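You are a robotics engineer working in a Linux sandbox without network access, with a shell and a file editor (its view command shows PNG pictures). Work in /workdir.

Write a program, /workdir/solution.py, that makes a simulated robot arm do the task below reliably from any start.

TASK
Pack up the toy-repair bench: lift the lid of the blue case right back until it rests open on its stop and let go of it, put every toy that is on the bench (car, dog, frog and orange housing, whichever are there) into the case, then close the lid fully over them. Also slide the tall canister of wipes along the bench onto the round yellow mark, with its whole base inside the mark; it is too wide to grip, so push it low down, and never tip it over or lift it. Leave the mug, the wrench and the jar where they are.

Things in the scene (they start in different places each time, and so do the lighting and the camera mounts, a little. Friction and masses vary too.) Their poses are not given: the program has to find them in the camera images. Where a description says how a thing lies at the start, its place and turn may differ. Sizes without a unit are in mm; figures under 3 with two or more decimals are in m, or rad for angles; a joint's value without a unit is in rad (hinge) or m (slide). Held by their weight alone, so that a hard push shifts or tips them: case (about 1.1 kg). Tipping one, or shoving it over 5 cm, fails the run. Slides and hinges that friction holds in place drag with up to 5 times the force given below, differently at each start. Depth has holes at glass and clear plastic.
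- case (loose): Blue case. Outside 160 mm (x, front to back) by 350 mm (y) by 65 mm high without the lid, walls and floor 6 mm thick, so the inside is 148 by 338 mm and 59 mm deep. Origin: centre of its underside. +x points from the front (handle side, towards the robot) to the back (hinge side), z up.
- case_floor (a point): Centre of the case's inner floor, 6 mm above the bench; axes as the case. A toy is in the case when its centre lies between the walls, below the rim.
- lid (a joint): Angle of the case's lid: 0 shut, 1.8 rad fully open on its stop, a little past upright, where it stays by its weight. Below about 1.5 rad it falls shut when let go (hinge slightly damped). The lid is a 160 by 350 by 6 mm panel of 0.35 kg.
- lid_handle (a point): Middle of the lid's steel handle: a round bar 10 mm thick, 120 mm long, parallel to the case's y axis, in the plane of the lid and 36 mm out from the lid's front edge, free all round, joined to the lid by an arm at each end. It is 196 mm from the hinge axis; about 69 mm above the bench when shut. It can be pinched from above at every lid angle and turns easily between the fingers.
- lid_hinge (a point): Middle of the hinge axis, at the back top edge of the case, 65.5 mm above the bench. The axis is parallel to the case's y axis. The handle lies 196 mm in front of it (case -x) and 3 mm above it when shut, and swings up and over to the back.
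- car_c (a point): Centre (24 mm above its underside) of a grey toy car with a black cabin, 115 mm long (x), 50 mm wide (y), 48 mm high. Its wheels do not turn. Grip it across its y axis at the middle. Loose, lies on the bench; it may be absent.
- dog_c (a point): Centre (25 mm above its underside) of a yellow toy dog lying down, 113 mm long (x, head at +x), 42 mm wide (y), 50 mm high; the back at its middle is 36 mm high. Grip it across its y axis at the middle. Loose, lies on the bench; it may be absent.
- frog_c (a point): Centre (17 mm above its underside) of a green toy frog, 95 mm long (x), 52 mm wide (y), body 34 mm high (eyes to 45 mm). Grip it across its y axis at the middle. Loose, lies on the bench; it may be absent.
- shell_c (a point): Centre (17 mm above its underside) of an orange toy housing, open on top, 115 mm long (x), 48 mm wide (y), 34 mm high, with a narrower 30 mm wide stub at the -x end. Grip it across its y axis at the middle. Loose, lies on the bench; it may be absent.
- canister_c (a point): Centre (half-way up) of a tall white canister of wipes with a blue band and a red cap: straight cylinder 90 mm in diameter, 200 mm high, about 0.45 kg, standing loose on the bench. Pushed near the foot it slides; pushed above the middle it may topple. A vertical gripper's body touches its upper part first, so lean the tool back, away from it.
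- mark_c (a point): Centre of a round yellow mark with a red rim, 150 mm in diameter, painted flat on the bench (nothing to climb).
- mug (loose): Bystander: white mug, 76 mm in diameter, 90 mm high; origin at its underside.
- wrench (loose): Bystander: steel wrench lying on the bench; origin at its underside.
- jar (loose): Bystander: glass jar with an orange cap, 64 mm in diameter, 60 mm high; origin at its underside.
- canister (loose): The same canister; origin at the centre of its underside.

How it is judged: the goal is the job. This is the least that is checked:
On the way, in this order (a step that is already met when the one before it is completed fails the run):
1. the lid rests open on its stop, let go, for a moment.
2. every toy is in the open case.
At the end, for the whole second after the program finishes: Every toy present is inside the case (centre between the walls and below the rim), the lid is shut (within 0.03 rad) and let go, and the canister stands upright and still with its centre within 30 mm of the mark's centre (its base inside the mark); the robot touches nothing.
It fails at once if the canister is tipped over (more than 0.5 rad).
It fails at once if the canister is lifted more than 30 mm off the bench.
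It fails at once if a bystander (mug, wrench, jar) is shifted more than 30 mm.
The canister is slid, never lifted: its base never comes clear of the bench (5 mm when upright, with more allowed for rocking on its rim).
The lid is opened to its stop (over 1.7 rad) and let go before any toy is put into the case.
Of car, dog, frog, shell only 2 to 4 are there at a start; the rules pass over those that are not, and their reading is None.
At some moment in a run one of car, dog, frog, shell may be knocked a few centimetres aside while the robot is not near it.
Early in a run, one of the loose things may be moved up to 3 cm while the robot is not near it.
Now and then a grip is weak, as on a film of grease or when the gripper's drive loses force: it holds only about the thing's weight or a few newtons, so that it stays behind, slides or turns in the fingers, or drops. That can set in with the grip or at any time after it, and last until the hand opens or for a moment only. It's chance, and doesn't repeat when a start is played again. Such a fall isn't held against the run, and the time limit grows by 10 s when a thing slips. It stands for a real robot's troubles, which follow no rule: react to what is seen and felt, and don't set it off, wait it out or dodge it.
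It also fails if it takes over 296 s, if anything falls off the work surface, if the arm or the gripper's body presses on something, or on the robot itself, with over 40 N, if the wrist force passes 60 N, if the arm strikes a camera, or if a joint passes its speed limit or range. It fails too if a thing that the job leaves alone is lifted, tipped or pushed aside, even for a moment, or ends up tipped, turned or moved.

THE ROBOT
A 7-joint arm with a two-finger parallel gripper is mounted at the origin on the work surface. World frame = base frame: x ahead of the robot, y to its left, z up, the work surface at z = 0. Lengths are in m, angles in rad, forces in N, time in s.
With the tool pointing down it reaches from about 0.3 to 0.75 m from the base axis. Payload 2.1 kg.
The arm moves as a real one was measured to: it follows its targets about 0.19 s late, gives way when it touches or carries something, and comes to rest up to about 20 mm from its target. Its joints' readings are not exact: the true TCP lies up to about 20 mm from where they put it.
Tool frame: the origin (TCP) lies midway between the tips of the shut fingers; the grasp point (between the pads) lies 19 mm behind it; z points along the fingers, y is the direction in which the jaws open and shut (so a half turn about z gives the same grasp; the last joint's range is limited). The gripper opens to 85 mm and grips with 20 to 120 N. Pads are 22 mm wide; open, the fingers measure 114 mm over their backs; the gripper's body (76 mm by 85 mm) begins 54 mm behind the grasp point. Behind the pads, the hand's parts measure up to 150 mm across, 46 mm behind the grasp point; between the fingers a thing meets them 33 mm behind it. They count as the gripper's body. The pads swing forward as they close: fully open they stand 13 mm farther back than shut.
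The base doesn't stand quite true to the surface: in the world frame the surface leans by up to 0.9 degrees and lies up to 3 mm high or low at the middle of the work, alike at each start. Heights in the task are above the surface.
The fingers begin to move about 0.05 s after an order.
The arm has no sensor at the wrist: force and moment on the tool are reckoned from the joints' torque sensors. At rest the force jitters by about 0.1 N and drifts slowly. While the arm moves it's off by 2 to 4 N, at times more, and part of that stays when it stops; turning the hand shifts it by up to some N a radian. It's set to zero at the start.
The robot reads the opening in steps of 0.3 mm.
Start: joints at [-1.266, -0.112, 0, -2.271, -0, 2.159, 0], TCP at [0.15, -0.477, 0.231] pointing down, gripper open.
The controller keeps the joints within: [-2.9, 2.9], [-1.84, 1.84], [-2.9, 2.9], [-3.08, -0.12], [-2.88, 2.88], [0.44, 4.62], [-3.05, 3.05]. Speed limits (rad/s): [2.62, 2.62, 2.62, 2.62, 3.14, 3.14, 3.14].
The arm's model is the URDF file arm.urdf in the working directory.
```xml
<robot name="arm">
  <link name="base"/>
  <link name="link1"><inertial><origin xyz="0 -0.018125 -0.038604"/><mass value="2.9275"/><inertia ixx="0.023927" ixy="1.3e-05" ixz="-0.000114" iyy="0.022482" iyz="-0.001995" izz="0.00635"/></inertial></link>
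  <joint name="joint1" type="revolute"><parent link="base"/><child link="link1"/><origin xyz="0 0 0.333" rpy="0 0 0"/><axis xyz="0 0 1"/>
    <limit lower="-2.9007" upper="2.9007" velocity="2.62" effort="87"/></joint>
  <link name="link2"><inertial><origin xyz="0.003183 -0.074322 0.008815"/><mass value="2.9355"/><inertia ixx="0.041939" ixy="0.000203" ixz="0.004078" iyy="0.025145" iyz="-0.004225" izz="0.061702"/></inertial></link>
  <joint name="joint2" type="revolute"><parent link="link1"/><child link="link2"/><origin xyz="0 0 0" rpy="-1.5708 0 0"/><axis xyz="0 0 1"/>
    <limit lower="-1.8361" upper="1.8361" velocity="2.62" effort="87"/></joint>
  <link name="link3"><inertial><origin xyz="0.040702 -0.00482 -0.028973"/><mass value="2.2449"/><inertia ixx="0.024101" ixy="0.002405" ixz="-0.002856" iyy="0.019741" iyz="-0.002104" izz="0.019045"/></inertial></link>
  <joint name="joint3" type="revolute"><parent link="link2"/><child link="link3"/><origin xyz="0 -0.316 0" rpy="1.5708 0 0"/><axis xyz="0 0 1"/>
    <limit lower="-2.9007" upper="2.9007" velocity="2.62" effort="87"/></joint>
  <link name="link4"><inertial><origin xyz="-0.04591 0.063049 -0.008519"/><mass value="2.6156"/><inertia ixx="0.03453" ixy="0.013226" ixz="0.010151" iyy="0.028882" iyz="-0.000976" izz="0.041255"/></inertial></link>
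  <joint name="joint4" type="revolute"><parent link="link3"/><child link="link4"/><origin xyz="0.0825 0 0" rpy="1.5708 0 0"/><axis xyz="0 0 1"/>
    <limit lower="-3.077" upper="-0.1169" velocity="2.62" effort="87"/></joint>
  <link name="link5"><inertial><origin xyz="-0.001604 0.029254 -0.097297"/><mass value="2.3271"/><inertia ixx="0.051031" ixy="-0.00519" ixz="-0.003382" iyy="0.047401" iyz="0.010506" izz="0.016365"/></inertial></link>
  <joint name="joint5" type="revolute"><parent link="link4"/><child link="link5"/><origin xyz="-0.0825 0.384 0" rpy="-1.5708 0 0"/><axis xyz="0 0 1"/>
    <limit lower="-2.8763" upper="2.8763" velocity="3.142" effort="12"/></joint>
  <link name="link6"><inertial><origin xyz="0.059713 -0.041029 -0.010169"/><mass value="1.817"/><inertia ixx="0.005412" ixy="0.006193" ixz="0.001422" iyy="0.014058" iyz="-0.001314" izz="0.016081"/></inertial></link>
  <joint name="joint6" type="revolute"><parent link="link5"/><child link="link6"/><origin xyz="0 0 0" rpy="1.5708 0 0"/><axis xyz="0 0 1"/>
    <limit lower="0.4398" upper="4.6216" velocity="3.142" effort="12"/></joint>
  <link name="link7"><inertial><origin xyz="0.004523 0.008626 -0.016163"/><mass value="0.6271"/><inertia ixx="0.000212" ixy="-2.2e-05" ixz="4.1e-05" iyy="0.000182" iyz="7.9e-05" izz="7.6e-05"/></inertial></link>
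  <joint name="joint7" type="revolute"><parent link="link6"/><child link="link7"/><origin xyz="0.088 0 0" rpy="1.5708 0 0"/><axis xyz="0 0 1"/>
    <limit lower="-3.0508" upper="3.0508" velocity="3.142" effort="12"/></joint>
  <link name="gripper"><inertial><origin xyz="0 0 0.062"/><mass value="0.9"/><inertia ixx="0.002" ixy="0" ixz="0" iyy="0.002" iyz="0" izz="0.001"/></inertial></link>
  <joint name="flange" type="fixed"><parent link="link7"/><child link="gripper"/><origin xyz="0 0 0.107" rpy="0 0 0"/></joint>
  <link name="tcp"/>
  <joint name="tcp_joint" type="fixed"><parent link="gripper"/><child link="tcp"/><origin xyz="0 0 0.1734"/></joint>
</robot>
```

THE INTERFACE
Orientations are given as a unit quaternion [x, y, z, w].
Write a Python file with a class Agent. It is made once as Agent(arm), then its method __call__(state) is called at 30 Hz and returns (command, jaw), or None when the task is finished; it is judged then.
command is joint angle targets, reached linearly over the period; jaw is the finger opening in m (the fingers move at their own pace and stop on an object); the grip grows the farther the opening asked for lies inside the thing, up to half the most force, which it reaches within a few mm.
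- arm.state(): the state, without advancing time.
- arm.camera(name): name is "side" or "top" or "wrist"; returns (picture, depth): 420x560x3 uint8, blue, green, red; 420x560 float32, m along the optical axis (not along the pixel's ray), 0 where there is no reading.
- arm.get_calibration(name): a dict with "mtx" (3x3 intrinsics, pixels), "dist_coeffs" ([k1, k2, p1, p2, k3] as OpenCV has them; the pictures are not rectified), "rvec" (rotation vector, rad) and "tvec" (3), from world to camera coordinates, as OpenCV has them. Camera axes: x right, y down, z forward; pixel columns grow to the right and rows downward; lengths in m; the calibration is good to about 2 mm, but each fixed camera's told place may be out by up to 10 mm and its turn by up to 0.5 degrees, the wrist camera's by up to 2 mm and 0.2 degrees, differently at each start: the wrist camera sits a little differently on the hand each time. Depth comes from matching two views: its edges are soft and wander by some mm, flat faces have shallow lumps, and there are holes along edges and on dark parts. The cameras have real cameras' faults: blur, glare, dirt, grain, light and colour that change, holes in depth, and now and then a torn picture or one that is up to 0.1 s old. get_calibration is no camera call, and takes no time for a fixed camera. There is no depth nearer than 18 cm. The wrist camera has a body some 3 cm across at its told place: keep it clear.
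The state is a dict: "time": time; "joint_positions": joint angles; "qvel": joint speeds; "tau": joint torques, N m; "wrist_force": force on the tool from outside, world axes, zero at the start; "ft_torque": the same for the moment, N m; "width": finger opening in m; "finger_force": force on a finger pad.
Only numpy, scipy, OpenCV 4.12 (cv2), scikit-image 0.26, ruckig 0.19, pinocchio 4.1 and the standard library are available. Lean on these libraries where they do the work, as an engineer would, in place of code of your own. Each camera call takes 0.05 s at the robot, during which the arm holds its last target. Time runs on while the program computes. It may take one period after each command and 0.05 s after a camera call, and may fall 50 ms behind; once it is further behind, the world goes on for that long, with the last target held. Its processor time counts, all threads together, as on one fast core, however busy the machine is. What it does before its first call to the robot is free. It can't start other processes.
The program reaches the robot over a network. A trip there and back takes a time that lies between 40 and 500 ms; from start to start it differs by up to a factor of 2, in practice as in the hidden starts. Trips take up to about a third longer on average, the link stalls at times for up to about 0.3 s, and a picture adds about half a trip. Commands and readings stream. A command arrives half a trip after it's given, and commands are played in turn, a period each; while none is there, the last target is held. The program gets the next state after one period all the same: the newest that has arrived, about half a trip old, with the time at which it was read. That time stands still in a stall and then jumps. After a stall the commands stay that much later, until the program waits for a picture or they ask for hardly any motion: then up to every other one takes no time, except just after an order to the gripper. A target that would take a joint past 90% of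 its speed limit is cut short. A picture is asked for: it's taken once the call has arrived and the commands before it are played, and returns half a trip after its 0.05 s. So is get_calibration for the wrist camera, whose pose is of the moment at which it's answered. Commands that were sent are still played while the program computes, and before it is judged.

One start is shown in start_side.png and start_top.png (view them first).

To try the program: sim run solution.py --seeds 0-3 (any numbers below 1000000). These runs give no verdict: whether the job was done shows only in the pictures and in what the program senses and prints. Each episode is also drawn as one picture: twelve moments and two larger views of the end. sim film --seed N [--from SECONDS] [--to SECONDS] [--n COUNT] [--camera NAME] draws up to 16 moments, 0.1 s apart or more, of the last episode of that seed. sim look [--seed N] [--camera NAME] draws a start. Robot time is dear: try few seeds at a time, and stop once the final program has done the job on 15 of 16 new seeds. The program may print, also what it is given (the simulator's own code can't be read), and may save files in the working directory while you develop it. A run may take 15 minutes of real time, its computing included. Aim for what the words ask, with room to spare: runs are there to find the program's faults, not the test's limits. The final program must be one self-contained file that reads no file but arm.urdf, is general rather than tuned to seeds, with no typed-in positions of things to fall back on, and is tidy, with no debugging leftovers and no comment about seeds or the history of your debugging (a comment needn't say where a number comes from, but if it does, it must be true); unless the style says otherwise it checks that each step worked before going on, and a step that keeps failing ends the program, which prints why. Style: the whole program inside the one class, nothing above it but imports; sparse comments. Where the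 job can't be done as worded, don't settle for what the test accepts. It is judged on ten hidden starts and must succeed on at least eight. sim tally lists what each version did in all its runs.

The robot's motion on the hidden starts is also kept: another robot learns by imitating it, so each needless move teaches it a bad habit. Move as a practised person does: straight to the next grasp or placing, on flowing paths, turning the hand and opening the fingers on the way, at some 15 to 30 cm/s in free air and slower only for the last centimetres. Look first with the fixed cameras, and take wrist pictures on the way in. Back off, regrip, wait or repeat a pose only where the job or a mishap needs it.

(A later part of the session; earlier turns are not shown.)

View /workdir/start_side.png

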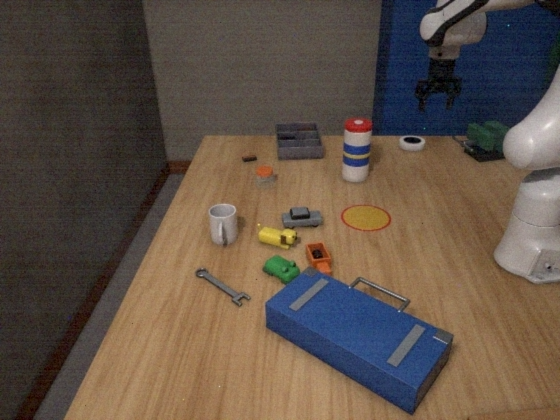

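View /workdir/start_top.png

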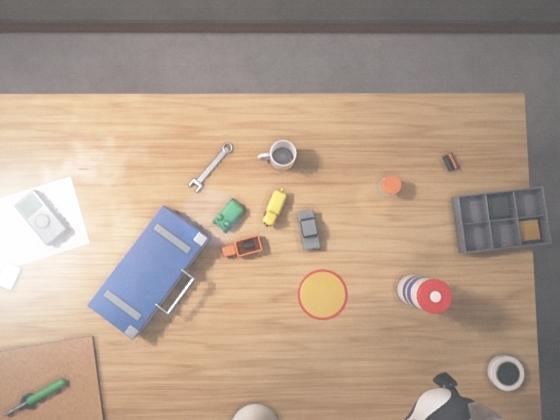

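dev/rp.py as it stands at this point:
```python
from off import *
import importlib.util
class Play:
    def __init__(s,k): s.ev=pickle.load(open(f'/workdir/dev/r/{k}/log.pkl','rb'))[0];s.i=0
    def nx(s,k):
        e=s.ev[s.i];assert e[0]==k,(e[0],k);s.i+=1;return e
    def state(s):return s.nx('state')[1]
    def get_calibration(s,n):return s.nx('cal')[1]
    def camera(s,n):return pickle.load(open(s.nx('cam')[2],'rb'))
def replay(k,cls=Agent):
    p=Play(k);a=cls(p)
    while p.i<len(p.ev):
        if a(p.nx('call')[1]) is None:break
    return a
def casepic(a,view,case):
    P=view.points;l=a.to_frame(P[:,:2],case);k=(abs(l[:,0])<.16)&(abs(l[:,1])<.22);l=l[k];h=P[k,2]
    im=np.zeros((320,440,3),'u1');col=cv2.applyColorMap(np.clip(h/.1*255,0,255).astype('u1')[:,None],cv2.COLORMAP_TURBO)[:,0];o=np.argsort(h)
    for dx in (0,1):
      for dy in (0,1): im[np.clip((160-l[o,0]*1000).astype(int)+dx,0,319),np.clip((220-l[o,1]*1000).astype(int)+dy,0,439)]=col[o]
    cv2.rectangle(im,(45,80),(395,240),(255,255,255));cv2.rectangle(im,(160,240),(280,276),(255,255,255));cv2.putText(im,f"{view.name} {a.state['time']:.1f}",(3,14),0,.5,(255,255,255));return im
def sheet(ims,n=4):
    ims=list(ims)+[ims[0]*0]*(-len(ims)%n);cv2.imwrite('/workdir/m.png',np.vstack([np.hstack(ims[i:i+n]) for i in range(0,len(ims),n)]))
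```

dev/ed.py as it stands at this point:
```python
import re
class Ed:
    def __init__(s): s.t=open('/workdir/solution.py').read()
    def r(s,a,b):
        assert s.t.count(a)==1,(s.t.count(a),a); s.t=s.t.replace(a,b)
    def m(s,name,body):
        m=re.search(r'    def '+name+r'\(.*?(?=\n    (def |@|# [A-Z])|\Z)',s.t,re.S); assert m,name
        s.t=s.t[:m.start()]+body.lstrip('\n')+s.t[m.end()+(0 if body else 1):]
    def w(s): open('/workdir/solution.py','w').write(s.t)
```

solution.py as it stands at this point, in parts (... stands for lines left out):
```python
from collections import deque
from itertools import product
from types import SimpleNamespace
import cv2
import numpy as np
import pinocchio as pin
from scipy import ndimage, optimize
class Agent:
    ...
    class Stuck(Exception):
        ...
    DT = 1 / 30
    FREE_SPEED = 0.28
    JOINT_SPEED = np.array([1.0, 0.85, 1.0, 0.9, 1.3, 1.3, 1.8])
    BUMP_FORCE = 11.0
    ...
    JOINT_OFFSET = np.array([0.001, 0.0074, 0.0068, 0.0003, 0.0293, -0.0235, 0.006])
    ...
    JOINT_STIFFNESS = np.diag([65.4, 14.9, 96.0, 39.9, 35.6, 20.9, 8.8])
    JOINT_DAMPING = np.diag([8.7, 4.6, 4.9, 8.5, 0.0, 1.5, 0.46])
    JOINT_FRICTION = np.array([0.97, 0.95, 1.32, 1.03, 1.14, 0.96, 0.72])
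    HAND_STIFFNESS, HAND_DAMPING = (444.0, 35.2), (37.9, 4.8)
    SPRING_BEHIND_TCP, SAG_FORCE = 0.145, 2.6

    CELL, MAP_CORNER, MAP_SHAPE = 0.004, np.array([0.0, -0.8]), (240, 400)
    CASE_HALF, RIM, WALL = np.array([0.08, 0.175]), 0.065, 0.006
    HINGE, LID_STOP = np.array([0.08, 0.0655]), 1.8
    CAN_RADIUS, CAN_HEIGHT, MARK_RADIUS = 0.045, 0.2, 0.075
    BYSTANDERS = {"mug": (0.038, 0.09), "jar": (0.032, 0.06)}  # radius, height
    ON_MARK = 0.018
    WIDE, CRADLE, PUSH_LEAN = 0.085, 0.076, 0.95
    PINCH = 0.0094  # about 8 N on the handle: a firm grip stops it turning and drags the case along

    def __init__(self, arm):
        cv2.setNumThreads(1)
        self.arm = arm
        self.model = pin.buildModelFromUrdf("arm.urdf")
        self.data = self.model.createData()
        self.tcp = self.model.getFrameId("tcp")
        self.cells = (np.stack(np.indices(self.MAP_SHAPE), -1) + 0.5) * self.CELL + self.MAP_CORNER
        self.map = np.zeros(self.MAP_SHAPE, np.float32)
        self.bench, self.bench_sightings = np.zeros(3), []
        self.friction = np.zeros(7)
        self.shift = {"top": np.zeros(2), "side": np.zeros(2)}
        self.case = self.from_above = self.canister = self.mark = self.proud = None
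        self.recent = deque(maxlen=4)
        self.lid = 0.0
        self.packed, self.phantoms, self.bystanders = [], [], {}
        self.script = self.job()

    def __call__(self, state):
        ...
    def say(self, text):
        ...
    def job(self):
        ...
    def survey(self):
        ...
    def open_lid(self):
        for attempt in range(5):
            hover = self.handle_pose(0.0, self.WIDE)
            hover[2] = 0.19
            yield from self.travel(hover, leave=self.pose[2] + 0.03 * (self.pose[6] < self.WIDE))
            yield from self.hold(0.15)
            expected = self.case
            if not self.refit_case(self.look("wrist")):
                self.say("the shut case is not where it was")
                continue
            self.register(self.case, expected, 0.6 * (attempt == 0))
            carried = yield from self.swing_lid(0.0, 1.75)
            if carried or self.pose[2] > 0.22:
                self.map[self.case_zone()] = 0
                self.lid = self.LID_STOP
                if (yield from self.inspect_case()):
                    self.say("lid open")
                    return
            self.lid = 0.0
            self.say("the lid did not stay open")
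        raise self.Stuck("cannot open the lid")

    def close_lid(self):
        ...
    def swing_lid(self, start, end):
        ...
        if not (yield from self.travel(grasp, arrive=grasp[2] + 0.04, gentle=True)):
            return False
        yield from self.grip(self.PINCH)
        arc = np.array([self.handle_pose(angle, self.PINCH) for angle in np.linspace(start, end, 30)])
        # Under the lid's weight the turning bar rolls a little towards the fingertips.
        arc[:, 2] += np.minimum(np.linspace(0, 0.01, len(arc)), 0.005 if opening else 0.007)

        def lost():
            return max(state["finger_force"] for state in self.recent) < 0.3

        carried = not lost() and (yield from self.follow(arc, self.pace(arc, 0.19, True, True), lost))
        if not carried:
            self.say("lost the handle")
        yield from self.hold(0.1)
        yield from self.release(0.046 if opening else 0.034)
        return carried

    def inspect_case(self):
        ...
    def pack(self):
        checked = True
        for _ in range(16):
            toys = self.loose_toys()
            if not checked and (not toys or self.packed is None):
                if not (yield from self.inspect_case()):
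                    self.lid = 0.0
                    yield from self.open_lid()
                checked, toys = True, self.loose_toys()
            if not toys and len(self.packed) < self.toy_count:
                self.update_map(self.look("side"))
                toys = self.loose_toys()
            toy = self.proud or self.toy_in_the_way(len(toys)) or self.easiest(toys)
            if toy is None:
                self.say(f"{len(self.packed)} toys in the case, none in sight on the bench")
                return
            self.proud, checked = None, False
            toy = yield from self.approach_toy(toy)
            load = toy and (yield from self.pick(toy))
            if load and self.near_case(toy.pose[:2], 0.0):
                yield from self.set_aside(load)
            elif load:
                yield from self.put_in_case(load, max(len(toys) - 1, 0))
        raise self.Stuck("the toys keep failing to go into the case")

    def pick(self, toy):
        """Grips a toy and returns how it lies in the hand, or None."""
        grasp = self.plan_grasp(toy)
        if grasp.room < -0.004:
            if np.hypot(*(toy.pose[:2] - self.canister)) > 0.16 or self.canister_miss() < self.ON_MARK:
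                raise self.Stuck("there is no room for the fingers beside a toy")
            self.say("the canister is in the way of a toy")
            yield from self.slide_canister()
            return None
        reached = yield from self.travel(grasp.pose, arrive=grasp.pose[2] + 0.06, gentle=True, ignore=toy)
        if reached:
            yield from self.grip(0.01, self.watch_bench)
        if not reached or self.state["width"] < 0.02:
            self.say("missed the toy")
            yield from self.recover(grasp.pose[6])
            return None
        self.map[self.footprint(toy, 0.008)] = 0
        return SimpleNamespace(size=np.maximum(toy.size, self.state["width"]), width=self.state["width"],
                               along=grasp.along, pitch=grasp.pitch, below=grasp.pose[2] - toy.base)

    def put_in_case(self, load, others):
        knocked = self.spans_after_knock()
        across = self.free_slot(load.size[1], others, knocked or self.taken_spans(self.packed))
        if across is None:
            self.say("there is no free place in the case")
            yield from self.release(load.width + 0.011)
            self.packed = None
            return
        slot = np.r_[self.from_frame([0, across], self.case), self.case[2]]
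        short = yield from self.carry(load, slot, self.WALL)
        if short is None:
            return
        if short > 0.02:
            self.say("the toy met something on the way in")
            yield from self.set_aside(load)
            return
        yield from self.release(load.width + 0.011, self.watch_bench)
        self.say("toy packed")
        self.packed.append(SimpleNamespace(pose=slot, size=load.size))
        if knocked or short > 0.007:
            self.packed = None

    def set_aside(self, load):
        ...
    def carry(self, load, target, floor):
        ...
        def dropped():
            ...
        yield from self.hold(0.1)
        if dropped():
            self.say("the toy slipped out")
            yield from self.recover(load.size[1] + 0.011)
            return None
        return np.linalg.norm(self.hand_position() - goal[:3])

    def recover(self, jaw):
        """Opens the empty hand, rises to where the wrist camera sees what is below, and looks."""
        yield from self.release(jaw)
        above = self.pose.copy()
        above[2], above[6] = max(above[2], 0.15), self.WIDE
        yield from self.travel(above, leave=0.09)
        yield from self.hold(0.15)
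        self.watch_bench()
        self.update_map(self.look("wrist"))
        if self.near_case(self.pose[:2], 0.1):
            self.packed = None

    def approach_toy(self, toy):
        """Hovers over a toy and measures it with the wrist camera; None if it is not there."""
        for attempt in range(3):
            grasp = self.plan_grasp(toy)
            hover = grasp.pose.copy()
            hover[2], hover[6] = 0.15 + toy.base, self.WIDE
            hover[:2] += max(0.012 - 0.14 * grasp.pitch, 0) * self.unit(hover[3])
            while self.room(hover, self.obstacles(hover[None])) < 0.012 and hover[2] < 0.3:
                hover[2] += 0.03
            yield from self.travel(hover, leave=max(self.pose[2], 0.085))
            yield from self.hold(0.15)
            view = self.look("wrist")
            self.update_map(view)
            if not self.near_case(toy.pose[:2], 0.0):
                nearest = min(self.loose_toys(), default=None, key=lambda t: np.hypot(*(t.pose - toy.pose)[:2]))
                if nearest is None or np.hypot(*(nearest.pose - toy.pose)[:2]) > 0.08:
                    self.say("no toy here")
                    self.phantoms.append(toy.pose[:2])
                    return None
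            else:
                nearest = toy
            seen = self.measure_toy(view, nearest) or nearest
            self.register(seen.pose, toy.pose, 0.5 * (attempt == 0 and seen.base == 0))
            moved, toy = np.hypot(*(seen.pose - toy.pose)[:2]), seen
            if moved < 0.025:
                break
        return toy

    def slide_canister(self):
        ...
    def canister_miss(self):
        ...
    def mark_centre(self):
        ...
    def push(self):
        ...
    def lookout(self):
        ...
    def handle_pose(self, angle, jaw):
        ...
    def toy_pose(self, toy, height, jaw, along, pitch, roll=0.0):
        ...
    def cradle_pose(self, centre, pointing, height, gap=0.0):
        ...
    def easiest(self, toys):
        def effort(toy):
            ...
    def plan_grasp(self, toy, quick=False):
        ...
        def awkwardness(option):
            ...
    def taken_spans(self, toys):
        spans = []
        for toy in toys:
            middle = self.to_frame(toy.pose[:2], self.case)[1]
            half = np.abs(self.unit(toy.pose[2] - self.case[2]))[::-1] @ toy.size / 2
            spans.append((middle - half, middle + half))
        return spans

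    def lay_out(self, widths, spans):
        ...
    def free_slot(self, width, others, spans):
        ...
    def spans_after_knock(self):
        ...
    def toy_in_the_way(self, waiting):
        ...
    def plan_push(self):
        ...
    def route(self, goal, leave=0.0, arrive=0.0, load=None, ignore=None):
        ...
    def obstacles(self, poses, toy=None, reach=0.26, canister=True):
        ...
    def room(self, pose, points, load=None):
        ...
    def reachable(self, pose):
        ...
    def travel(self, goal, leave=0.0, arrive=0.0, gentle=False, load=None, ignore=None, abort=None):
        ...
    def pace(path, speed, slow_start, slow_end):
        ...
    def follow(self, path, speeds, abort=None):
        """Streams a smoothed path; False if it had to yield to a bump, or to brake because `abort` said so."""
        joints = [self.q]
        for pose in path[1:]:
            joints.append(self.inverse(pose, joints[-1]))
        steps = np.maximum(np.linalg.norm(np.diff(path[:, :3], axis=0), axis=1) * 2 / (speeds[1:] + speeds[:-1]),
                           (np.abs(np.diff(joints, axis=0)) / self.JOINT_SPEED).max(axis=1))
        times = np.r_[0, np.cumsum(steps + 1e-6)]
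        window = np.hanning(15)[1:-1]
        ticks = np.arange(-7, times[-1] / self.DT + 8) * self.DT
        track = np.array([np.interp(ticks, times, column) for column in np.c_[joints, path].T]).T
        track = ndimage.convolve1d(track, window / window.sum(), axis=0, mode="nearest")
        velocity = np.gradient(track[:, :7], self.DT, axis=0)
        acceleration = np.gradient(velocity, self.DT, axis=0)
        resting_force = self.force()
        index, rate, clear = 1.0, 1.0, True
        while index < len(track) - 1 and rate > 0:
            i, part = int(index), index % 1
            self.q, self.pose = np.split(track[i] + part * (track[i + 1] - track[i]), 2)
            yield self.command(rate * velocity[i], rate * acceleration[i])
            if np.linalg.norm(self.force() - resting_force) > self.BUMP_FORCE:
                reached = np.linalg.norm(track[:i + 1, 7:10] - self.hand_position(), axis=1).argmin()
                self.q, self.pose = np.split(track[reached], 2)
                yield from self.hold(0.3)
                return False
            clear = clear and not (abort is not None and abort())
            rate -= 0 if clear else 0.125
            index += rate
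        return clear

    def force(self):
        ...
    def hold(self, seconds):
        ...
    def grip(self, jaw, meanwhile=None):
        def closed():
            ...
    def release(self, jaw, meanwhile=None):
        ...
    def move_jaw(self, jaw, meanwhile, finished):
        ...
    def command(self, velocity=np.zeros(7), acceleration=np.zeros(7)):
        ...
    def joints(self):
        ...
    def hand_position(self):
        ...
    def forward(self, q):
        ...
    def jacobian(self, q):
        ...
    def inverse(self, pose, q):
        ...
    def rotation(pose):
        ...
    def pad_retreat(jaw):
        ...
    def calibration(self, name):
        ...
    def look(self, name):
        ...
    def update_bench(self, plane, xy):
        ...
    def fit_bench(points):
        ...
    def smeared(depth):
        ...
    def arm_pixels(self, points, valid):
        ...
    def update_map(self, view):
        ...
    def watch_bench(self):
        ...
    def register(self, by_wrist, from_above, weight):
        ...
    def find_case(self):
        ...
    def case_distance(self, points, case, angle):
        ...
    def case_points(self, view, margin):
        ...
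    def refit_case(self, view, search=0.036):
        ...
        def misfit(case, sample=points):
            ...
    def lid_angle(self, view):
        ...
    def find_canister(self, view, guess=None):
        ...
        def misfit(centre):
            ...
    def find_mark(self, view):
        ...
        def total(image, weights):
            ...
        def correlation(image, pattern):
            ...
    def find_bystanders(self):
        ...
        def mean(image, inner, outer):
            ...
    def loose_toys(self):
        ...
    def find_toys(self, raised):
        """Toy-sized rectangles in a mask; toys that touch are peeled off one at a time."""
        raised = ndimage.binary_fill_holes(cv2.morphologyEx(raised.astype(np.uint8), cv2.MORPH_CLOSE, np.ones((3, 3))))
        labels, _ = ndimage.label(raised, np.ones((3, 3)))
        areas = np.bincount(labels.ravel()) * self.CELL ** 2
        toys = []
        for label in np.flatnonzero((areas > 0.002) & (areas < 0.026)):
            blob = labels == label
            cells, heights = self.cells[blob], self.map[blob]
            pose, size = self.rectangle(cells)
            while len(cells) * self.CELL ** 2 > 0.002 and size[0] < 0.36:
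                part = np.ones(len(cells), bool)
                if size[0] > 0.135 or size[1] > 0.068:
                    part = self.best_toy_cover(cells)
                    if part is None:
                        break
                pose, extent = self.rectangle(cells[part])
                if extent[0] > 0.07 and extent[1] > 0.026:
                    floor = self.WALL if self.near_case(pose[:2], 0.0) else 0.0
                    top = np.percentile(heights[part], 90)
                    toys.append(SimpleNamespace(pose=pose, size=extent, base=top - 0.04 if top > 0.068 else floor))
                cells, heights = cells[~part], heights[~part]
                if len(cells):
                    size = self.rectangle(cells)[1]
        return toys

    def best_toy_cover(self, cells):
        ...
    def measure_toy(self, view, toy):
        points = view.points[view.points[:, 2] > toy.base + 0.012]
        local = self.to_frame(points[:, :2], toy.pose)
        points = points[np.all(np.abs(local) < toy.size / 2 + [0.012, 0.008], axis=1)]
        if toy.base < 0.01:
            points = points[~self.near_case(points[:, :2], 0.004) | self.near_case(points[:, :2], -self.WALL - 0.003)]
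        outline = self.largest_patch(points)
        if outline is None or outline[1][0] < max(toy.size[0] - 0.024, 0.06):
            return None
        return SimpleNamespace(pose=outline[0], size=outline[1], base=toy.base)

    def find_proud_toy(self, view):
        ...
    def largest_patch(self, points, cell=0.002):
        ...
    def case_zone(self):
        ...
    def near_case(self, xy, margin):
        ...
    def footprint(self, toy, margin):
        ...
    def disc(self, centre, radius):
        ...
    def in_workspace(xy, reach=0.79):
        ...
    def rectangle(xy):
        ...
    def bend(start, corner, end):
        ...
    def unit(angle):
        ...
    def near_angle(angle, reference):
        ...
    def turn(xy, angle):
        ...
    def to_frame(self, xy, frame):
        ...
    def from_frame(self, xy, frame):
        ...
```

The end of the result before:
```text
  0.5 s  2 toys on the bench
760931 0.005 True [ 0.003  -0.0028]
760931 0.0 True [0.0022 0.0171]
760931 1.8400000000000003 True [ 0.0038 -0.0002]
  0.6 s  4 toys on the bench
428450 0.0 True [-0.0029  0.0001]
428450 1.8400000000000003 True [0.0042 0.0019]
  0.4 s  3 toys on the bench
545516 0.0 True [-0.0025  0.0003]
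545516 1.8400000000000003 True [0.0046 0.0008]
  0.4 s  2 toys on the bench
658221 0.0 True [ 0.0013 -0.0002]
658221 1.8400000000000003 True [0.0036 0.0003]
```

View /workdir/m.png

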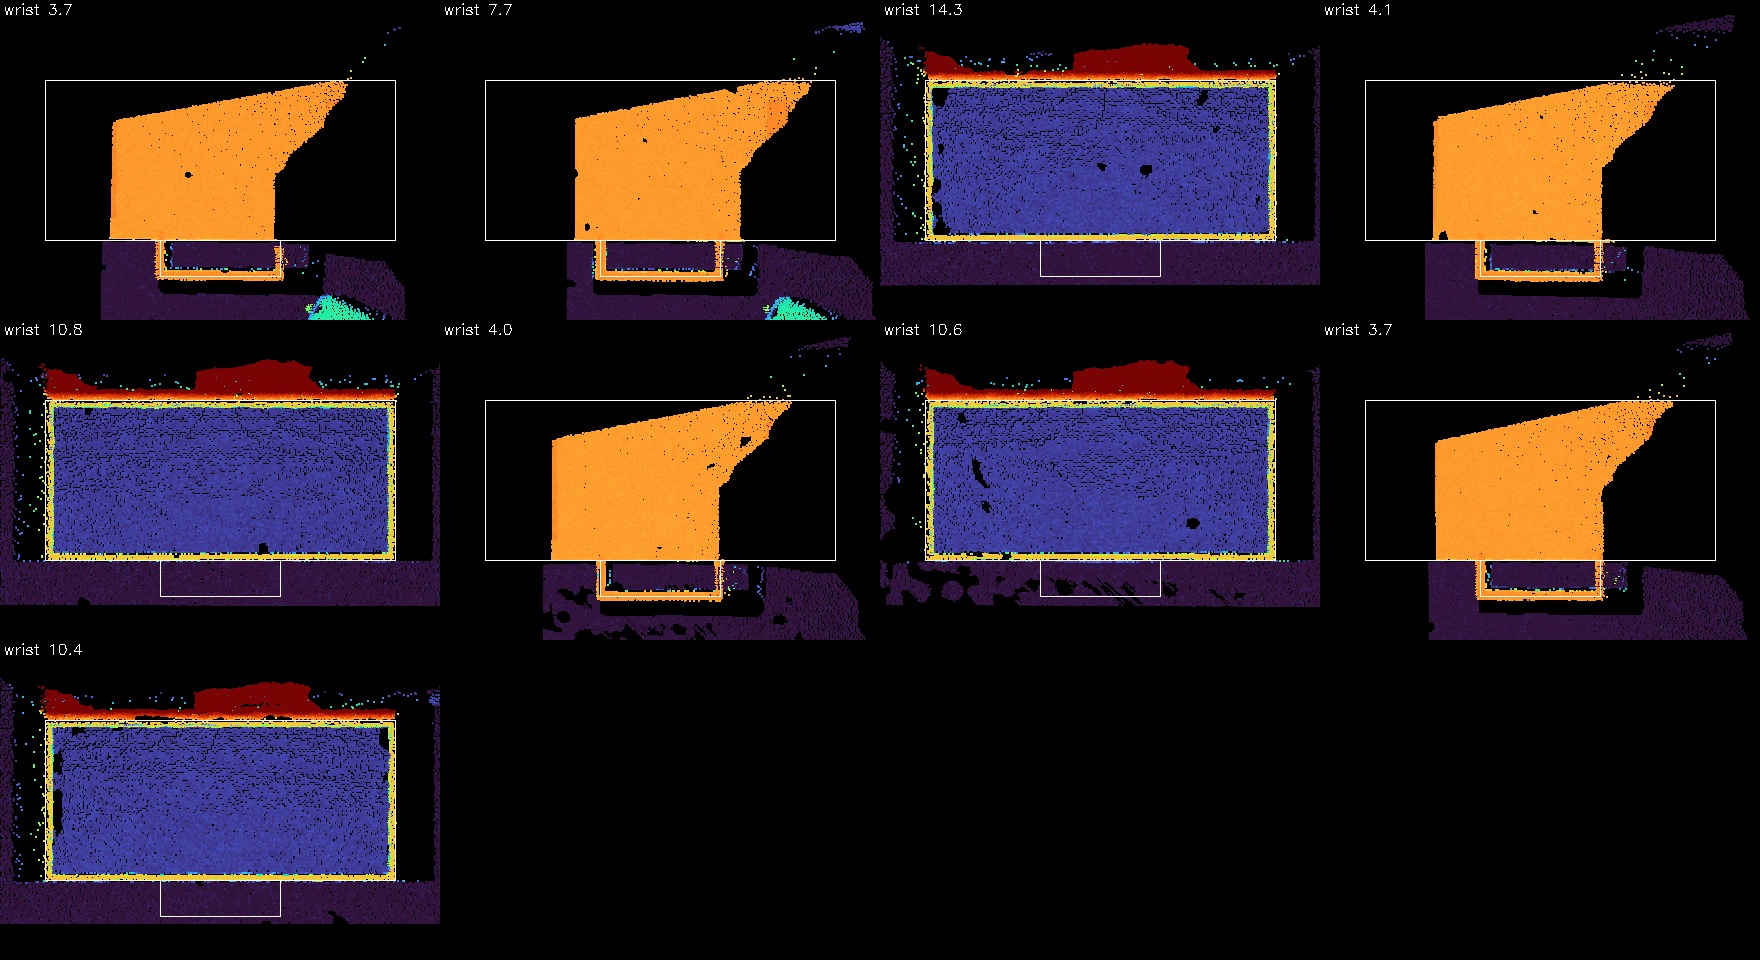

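```bash
cd /workdir; cat > dev/inj.py <<'E'
Dev=Agent
class Agent(Dev):
    PLANS={'166698':['lid','lift','rim','close'],'774926':['mid',None,None,'over'],'766212':[None,None,'mid2',None,'high'],'428450':[None,'rim',None,None,'over'],'218008':['lidhigh','rim2'],'476212':[None,'over','rim2']}
    todo=None;left=0;cur=None
    def carry(s,load,target,floor):
        s.cur=None
        if floor and s.todo and s.todo[0] not in('lid','close','lidhigh'): s.cur=s.todo.pop(0)
        s.tg=target
        r=yield from Dev.carry(s,load,target,floor); s.cur=None
        return r
    def swing_lid(s,a,b):
        if s.todo is None: s.todo=list(s.PLANS[s.rec.dir[-6:]])
        if s.todo and s.todo[0] in(('lid','lidhigh') if b>a else ('close',)): s.cur=s.todo.pop(0)
        r=yield from Dev.swing_lid(s,a,b); s.cur=None
        return r
    def __call__(s,st):
        r=Dev.__call__(s,st)
        if r is None: return r
        c=s.cur;p=s.pose
        if c and r[1]<.0101:
            l=s.to_frame(p[:2],s.case)
            go={'lid':lambda:p[2]>.15,'lidhigh':lambda:l[0]>.095,'close':lambda:p[2]<.19,'lift':lambda:p[2]>.025,'mid':lambda:s.near_case(p[:2],.12),'mid2':lambda:p[2]>.1,
                'rim':lambda:s.near_case(p[:2],.025),'rim2':lambda:s.near_case(p[:2],.005),'over':lambda:s.near_case(p[:2],-.025),'high':lambda:np.hypot(*(p[:2]-s.tg[:2]))<.02}[c]()
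            if go: s.left=8;s.cur=None;s.w=st['width']+.008;s.say('INJECT '+c)
        if s.left: s.left-=1; return r[0],max(s.w,r[1])
        return r
E
cat solution.py dev/tail.py dev/inj.py > dev/x.py; sim run dev/x.py --seeds 8,9,11 | grep -v " reg "
```

```text
seed 8: ran (80.65 s, 1.62 s of it while the program computed)
  peaks (forces smoothed over 0.04 s; joint_speed as a share of its limit): {'wrist_N': 11.74, 'joint_speed': 0.59}
  printed:
    LOG /workdir/dev/r/166698
      0.5 s  4 toys on the bench
      4.5 s    case True [ 0.6 -0.4] 0.007
      7.1 s  INJECT lid
     11.5 s    case True [8.9 1.7] 0.015
     11.7 s  lid open
     15.8 s  INJECT lift
     16.7 s  the toy slipped out
     20.1 s    case True [0.1 0.1] 0.001
     25.4 s  INJECT rim
     26.2 s  the toy slipped out
     29.9 s    case True [-0.  -0.2] -0.0
     36.9 s  toy packed
     44.6 s  toy packed
     52.7 s  toy packed
     61.6 s  toy packed
     63.6 s    case True [-0.1 -0.6] -0.001
     63.8 s  4 toys in the case, none in sight on the bench
     67.5 s  INJECT close
     68.0 s  lost the handle
     70.3 s    case True [-0.   1.9] 0.017
     70.3 s  lid down, at 0.000 rad
     79.3 s  canister 7 mm from the mark's centre
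     79.3 s  done
seed 9: ran (76.75 s, 1.62 s of it while the program computed)
  peaks (forces smoothed over 0.04 s; joint_speed as a share of its limit): {'wrist_N': 23.1, 'joint_speed': 0.59}
  printed:
    LOG /workdir/dev/r/774926
      0.6 s  4 toys on the bench
      4.5 s    case True [-9.1  1.3] 0.005
     11.4 s    case True [2.3 2.9] 0.007
     11.6 s  lid open
     13.9 s    grasp [ 0.463 -0.024  0.013  2.48   0.     0.     0.078] room 0.012 size [0.115 0.05 ]
     17.0 s  INJECT mid
     18.0 s  the toy slipped out
     21.2 s    case True [ 0.  -0.8] 0.0
     27.7 s  toy packed
     36.3 s  toy packed
     43.7 s  INJECT over
     45.0 s  the toy slipped out
     48.4 s    case True [0.  0.7] 0.0
     57.1 s  toy packed
     59.3 s    case True [-0.1 -0.4] -0.0
     59.5 s  4 toys in the case, none in sight on the bench
     65.3 s  lid down, at 0.000 rad
     75.4 s  canister 9 mm from the mark's centre
     75.4 s  done
seed 11: ran (90.42 s, 1.77 s of it while the program computed)
  peaks (forces smoothed over 0.04 s; joint_speed as a share of its limit): {'wrist_N': 25.34, 'joint_speed': 0.59}
  printed:
    LOG /workdir/dev/r/766212
      0.5 s  4 toys on the bench
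      4.1 s    case True [ 1.9 -6. ] 0.01
     10.9 s    case True [4.2 3.1] -0.007
     11.0 s  lid open
     18.0 s  toy packed
     26.2 s  toy packed
     31.0 s  a toy in the case has been knocked aside
     31.7 s  INJECT mid2
     32.6 s  the toy slipped out
     36.0 s    case True [0.  0.3] -0.0
     36.1 s    grasp [ 0.637 -0.075  0.013  1.515  0.     0.     0.085] room 0.013 size [0.12  0.061]
     43.6 s  toy packed
     49.6 s  toy set aside
     51.8 s    case True [-0.   0.3] 0.0
     57.0 s  INJECT high
     58.3 s  the toy slipped out
     61.6 s    case True [0.1 0.5] -0.001
     71.0 s  toy packed
     73.0 s    case True [ 0.  -0.4] -0.0
     73.2 s  4 toys in the case, none in sight on the bench
     78.7 s  lid down, at 0.000 rad
     89.0 s  canister 9 mm from the mark's centre
     89.0 s  done
seed 8 drawn, picture: /workdir/pics/film_27_8.png
seed 9 drawn, picture: /workdir/pics/film_27_9.png
seed 11 drawn, picture: /workdir/pics/film_27_11.png
3 run
```

```bash
cd /workdir/dev; cat > ins.py <<'E'
from rp import *
import sys
ims=[]
for k in sys.argv[1:]:
    ev,log=pickle.load(open(f'/workdir/dev/r/{k}/log.pkl','rb'));L=np.array(log);F=np.linalg.norm(L[:,11:14],axis=1);F2=np.minimum(F[1:],F[:-1]);print(k,[(round(L[i,0],1),round(F2[i])) for i in np.flatnonzero(F2>11)])
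    p=Play(k);a=Agent(p);a.state=p.nx('call')[1];a.survey();a.lid=1.8
    for i,e in enumerate(ev):
        if i>p.i-1 and e[0]=='cam' and e[1]=='wrist':
            p.i=i;v=a.look('wrist');h=a.hand_position()
            if h[2]>.27 and a.near_case(h[:2],0):a.refit_case(v);ims.append(casepic(a,v,a.case))
sheet(ims)
E
python3 ins.py 166698 774926 766212
```

View /workdir/m.png

```text
166698 []
  0.5 s  4 toys on the bench
774926 [(np.float64(44.6), 15), (np.float64(44.6), 15), (np.float64(44.7), 15), (np.float64(44.7), 15)]
  0.6 s  4 toys on the bench
766212 [(np.float64(57.8), 14), (np.float64(57.8), 14), (np.float64(57.9), 14), (np.float64(57.9), 14), (np.float64(57.9), 14), (np.float64(58.0), 15), (np.float64(58.0), 11)]
  0.5 s  4 toys on the bench
```

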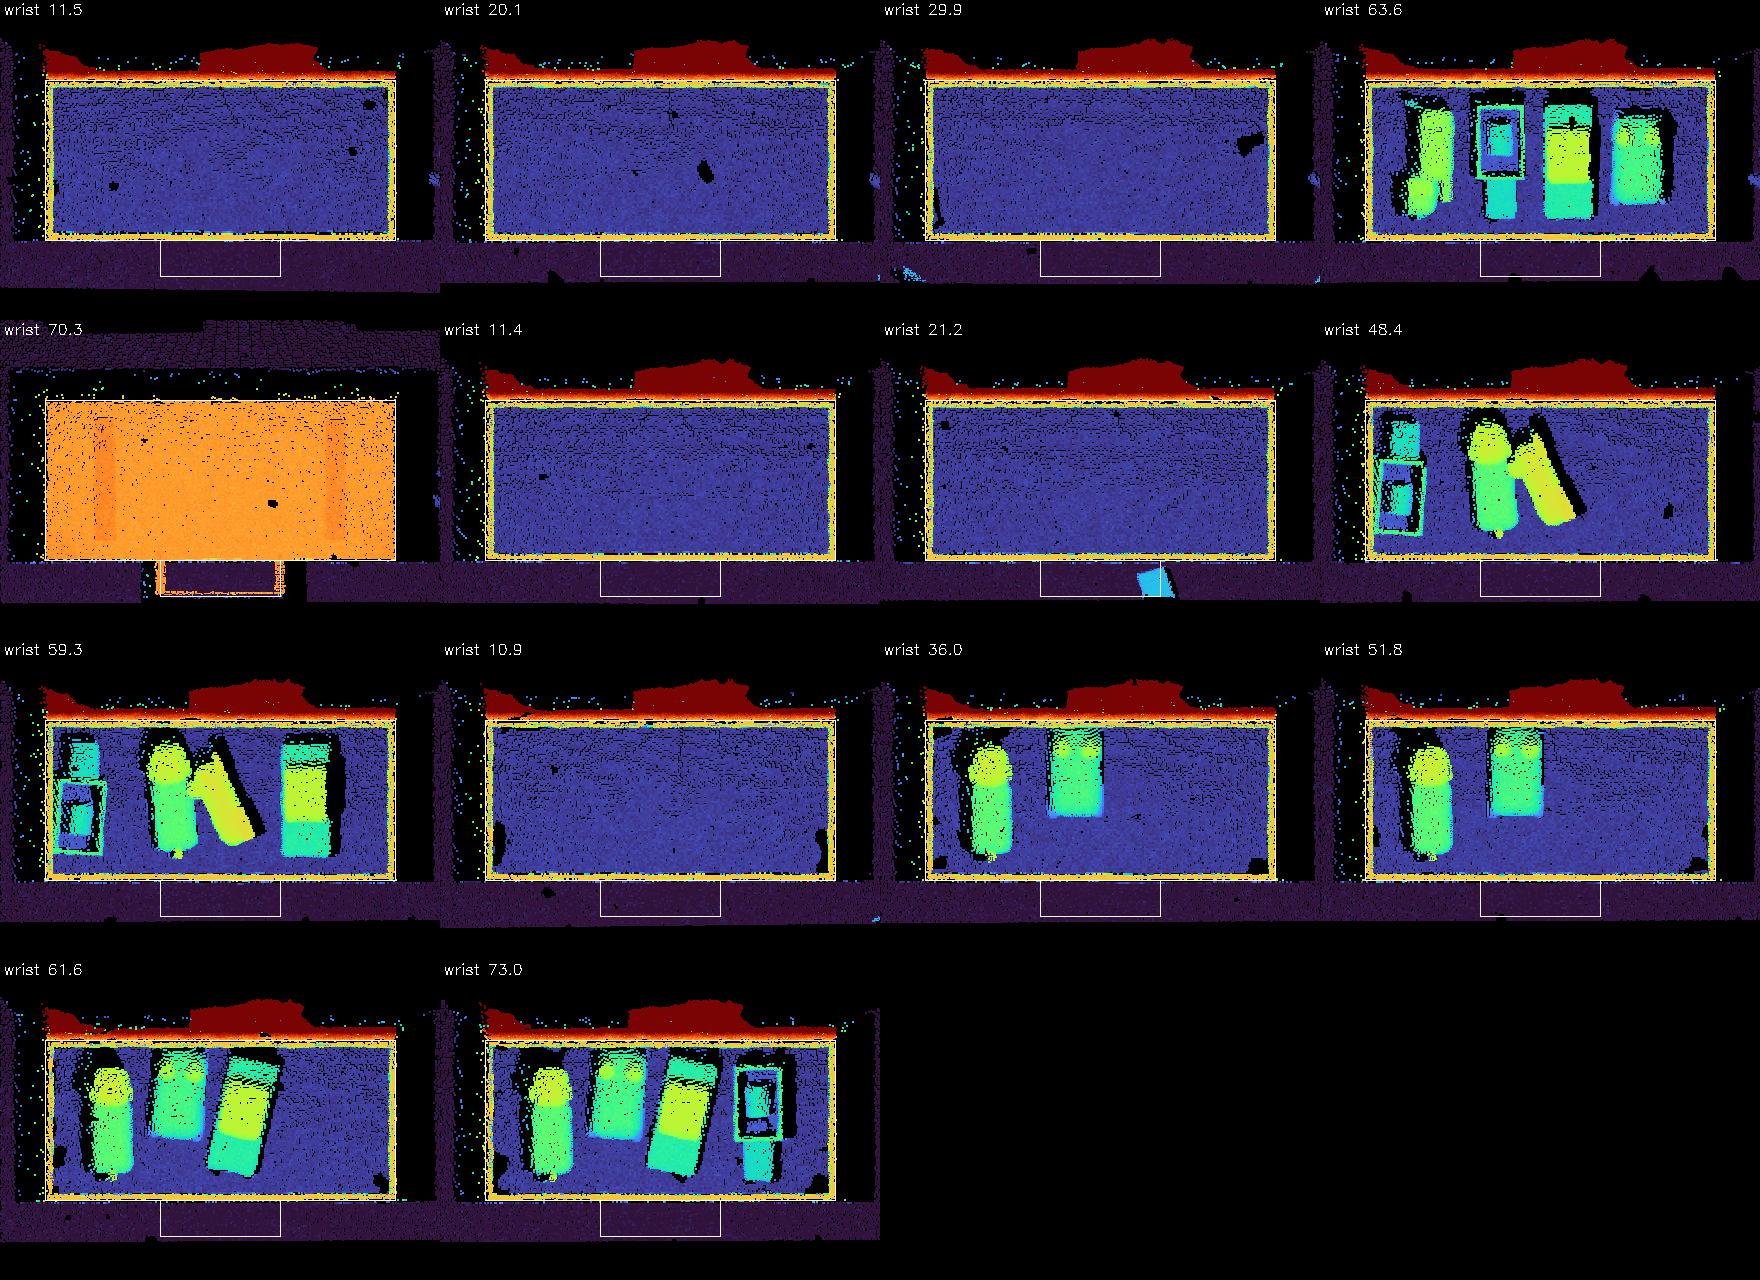

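```bash
cd /workdir/dev; python3 - <<'E'
from ed import *
e=Ed()
e.r('''        checked = True
        for _ in range(16):''','''        checked, searched = True, False
        for _ in range(18):''')
e.r('''            if not toys and len(self.packed) < self.toy_count:
                self.update_map(self.look("side"))
                toys = self.loose_toys()
''','''            if not toys and not self.proud and len(self.packed) < self.toy_count and not searched:
                yield from self.search_bench()
                searched, toys = True, self.loose_toys()
''')
e.r('''            if load and self.near_case(toy.pose[:2], 0.0):
                yield from self.set_aside(load)
''','''            if load and toy.base > 0:
                yield from self.set_aside(load)
''')
e.r('''    def pick(self''','''    def search_bench(self):
        """Swings the arm off the part of the bench that it hides, and looks again."""
        self.say("a toy is missing")
        bearing = np.arctan2(self.case[1], self.case[0]) - 0.9
        yield from self.travel(np.r_[0.42 * self.unit(bearing), 0.28, bearing, 0, 0, self.WIDE])
        yield from self.hold(0.15)
        self.update_map(self.look("side"))
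        self.watch_bench()
        self.update_map(self.look("wrist"))

    def pick(self''')
e.r("        if grasp.room < -0.004:\n","        if grasp.room < (-0.012 if self.near_case(toy.pose[:2], 0.0) else -0.004):\n")
e.r('''        return SimpleNamespace(size=np.maximum(toy.size, self.state["width"]), width=self.state["width"],
                               along=grasp.along, pitch=grasp.pitch, below=grasp.pose[2] - toy.base)''','''        width = self.state["width"]
        return SimpleNamespace(size=np.clip(toy.size, width, self.LARGEST_TOY), width=width, along=grasp.along,
                               pitch=grasp.pitch, below=grasp.pose[2] - toy.base, lifted_from=toy.base)''')
e.r("    ON_MARK = 0.018\n","    LARGEST_TOY = np.array([0.12, 0.054])\n    ON_MARK = 0.018\n")
e.r("@ toy.size / 2\n","@ np.minimum(toy.size, self.LARGEST_TOY) / 2\n")
a=e.t.index("        self.packed = None\n        if (yield from self.carry(load, np.r_[spot");b=e.t.index("    def recover")
e.t=e.t[:a]+'''        target = np.r_[spot, self.case[2]]
        self.packed = None
        # It may hang end down, so the last stretch is felt for.
        hang = max(load.lifted_from, 0.045)
        load.below += hang
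        if (yield from self.carry(load, target, 0.0)) is None:
            return
        flat = self.pose - [0, 0, hang, 0, 0, 0, 0]
        yield from self.follow(np.linspace(self.pose, flat, 6), np.full(6, 0.06))
        if self.hand_position()[2] > flat[2] + 0.022:
            tipped = self.pose + np.r_[0, 0, 0.006, 0, 0.6 * self.unit(self.pose[3]), 0]
            yield from self.follow(np.linspace(self.pose, tipped, 8), np.full(8, 0.06))
        self.say("toy set aside")
        yield from self.recover(self.WIDE)

    def carry(self, load, target, floor):
        """Carries the toy down onto `target`; returns how far short it stopped, or None if it slipped out."""
        goal = self.toy_pose(target, load.below + floor + 0.002, 0.01, load.along, load.pitch)
        for _ in range(3):
            leave = max(self.pose[2] + 0.03, load.below + (0.085 if self.near_case(self.pose[:2], 0.0) else 0.06))
            arrived = yield from self.travel(goal, leave, goal[2] + 0.08, gentle=True, load=load, abort=self.empty)
            yield from self.hold(0.1 if arrived else 0.2)
            if self.empty() or self.state["width"] < 0.015:
                self.say("the toy slipped out")
                yield from self.recover(load.size[1] + 0.011)
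                return None
            if arrived or self.bumped:
                break
        return np.linalg.norm(self.hand_position() - goal[:3])

    def empty(self):
        return all(state["finger_force"] < 0.3 for state in list(self.recent)[-3:]) or self.state["width"] < 0.0085

'''+e.t[b:]
e.r('''        def lost():
            return max(state["finger_force"] for state in self.recent) < 0.3

        carried = not lost() and (yield from self.follow(arc, self.pace(arc, 0.19, True, True), lost))
''','''        carried = not self.empty() and (yield from self.follow(arc, self.pace(arc, 0.19, True, True), self.empty))
''')
e.r(''' or self.state["width"] < 0.0085
''','''
''')
e.r('''0.007)

        carried''','''0.007)
        carried''')
e.r("if self.near_case(self.pose[:2], 0.1):","if self.near_case(self.pose[:2], 0.03):")
e.r('''        above[2], above[6] = max(above[2], 0.15), self.WIDE
        yield from self.travel(above, leave=0.09)''','''        above[2], above[4:6], above[6] = max(above[2], 0.15), 0, self.WIDE
        if self.room(above, self.obstacles(above[None])) < 0.015:
            above[4:6] = self.pose[4:6]
        yield from self.travel(above, leave=0.09)''')
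e.r("        index, rate, clear = 1.0, 1.0, True\n","        index, rate, clear, self.bumped = 1.0, 1.0, True, False\n")
e.r("                yield from self.hold(0.3)\n","                self.bumped = True\n                yield from self.hold(0.3)\n")
e.r("        self.lid = 0.0\n        self.packed,","        self.lid, self.bumped = 0.0, False\n        self.packed,")
# toys on end
e.r("(areas > 0.002) &","(areas > 0.0012) &")
e.r("while len(cells) * self.CELL ** 2 > 0.002 and","while len(cells) * self.CELL ** 2 > 0.0012 and")
e.r('''                if extent[0] > 0.07 and extent[1] > 0.026:
                    floor = self.WALL if self.near_case(pose[:2], 0.0) else 0.0
                    top = np.percentile(heights[part], 90)
''','''                top = np.percentile(heights[part], 85)
                lying = extent[0] > 0.07 and part.sum() * self.CELL ** 2 > 0.002
                if extent[1] > 0.026 and (lying or np.median(heights[part]) > 0.075):
                    floor = self.WALL if self.near_case(pose[:2], 0.0) else 0.0
''')
e.r("max(toy.size[0] - 0.024, 0.06)","toy.size[0] - 0.024")
e.r("hover[2], hover[6] = 0.15 + toy.base","hover[2], hover[6] = 0.15 + toy.base")
e.w()
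E
cd ..; cat > dev/inj2.py <<'E'
Dev=Agent
class Agent(Dev):
    PLANS={'755688':['swing'],'218008':[None,'stack'],'537795':['rim'],'476212':['end',None,'rim']}
    todo=None;f=None
    def pick(s,toy):
        if s.todo is None: s.todo=list(s.PLANS[s.rec.dir[-6:]])
        s.f=s.todo.pop(0) if s.todo else None
        if s.f in('swing','end'):
            toy=SimpleNamespace(pose=np.r_[s.from_frame([.036,0],toy.pose),toy.pose[2]],size=toy.size+[.07,0],base=0.)
        load=yield from Dev.pick(s,toy)
        if s.f in('swing','end') and load:
            s.say('INJECT '+s.f)
            yield from s.travel(s.pose+[0,0,.11,0,0,0,0])
            s.pose[6]=load.width+.001
            for i in range(60):
                if s.state['finger_force']>3 and i%5==0: s.pose[6]+=.00015
                yield s.command()
            s.pose[6]=.01; yield from s.hold(.4)
            if s.f=='end':
                yield from s.follow(np.linspace(s.pose,s.pose-[0,0,.1,0,0,0,0],6),np.full(6,.04)); yield from s.recover(.085); return None
        return load
    def put_in_case(s,load,others):
        if s.f in('stack','rim'):
            s.say('INJECT '+s.f)
            t=s.packed[0].pose if s.f=='stack' else np.r_[s.from_frame([-.05,0],s.case),s.case[2]+.3]
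            yield from s.carry(load,t,.045 if s.f=='stack' else .068); yield from s.recover(.075)
        else: yield from Dev.put_in_case(s,load,others)
E
cat solution.py dev/tail.py dev/inj2.py > dev/x.py; sim run dev/x.py --seeds 5,6,7,10 | grep -v " reg "
```

```text
seed 5: ran (53.73 s, 1.12 s of it while the program computed)
  peaks (forces smoothed over 0.04 s; joint_speed as a share of its limit): {'wrist_N': 12.08, 'joint_speed': 0.59}
  printed:
    LOG /workdir/dev/r/755688
      0.5 s  2 toys on the bench
      4.1 s    case True [ 0.3 -1.8] 0.008
     10.8 s    case True [1.3 0.9] -0.001
     10.9 s  lid open
     14.8 s  INJECT swing
     18.5 s  the toy slipped out
     26.3 s  toy packed
     34.4 s  toy packed
     36.3 s    case True [-0.1 -0. ] 0.001
     36.5 s  2 toys in the case, none in sight on the bench
     42.6 s  lid down, at 0.000 rad
     52.4 s  canister 7 mm from the mark's centre
     52.4 s  done
seed 6: ran (69.65 s, 1.46 s of it while the program computed)
  peaks (forces smoothed over 0.04 s; joint_speed as a share of its limit): {'wrist_N': 10.19, 'joint_speed': 0.59}
  printed:
    LOG /workdir/dev/r/476212
      0.6 s  3 toys on the bench
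      4.3 s    case True [ 4.8 -7.5] 0.007
     11.2 s    case True [3.8 0.1] -0.006
     11.3 s  lid open
     15.5 s  INJECT end
     31.7 s  toy packed
     37.0 s  INJECT rim
     43.8 s    case True [0.4 0.6] 0.004
     44.0 s    grasp [ 0.557  0.064  0.013 -0.077  0.     0.     0.085] room 0.000 size [0.121 0.058]
     45.8 s    grasp [ 0.589  0.061  0.016 -0.096  0.013  0.139  0.067] room 0.000 size [0.118 0.051]
     50.2 s  toy packed
     52.2 s    case True [4.  2.9] 0.026
     52.3 s  3 toys in the case, none in sight on the bench
     58.0 s  lid down, at 0.005 rad
     68.3 s  canister 9 mm from the mark's centre
     68.3 s  done
seed 7: ran (51.16 s, 1.0 s of it while the program computed)
  peaks (forces smoothed over 0.04 s; joint_speed as a share of its limit): {'wrist_N': 9.11, 'joint_speed': 0.59}
  printed:
    LOG /workdir/dev/r/537795
      0.6 s  2 toys on the bench
      4.4 s    case True [ 4.4 -6. ] 0.011
     11.2 s    case True [ 4.3 -0.2] -0.005
     11.4 s  lid open
     16.1 s  INJECT rim
     22.5 s    case True [-0.1 -0.3] 0.001
     32.0 s  toy packed
     34.0 s    case True [-0.5  0.7] 0.001
     34.2 s  2 toys in the case, none in sight on the bench
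     39.9 s  lid down, at 0.000 rad
     49.8 s  canister 6 mm from the mark's centre
     49.8 s  done
seed 10: ran (67.73 s, 1.29 s of it while the program computed)
  peaks (forces smoothed over 0.04 s; joint_speed as a share of its limit): {'wrist_N': 19.15, 'joint_speed': 0.59}
  printed:
    LOG /workdir/dev/r/218008
      0.6 s  2 toys on the bench
      4.4 s    case True [1.5 0.7] 0.022
     11.6 s    case True [ 3.8 -0.9] -0.005
     11.7 s  lid open
     13.7 s    grasp [ 0.545  0.045  0.013 -0.124  0.     0.     0.066] room 0.014 size [0.116 0.05 ]
     18.6 s  toy packed
     23.4 s  INJECT stack
     30.3 s    case True [0.  1.4] -0.0
     30.4 s  a toy stands proud of the rim
     37.4 s  toy set aside
     41.4 s    case True [-0.  -1.1] -0.0
     48.1 s  toy packed
     50.0 s    case True [-0.  -0.3] -0.0
     50.2 s  2 toys in the case, none in sight on the bench
     55.8 s  lid down, at 0.000 rad
     66.3 s  canister 7 mm from the mark's centre
     66.3 s  done
seed 5 drawn, picture: /workdir/pics/film_31_5.png
seed 6 drawn, picture: /workdir/pics/film_31_6.png
seed 7 drawn, picture: /workdir/pics/film_31_7.png
seed 10 drawn, picture: /workdir/pics/film_31_10.png
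4 run
```

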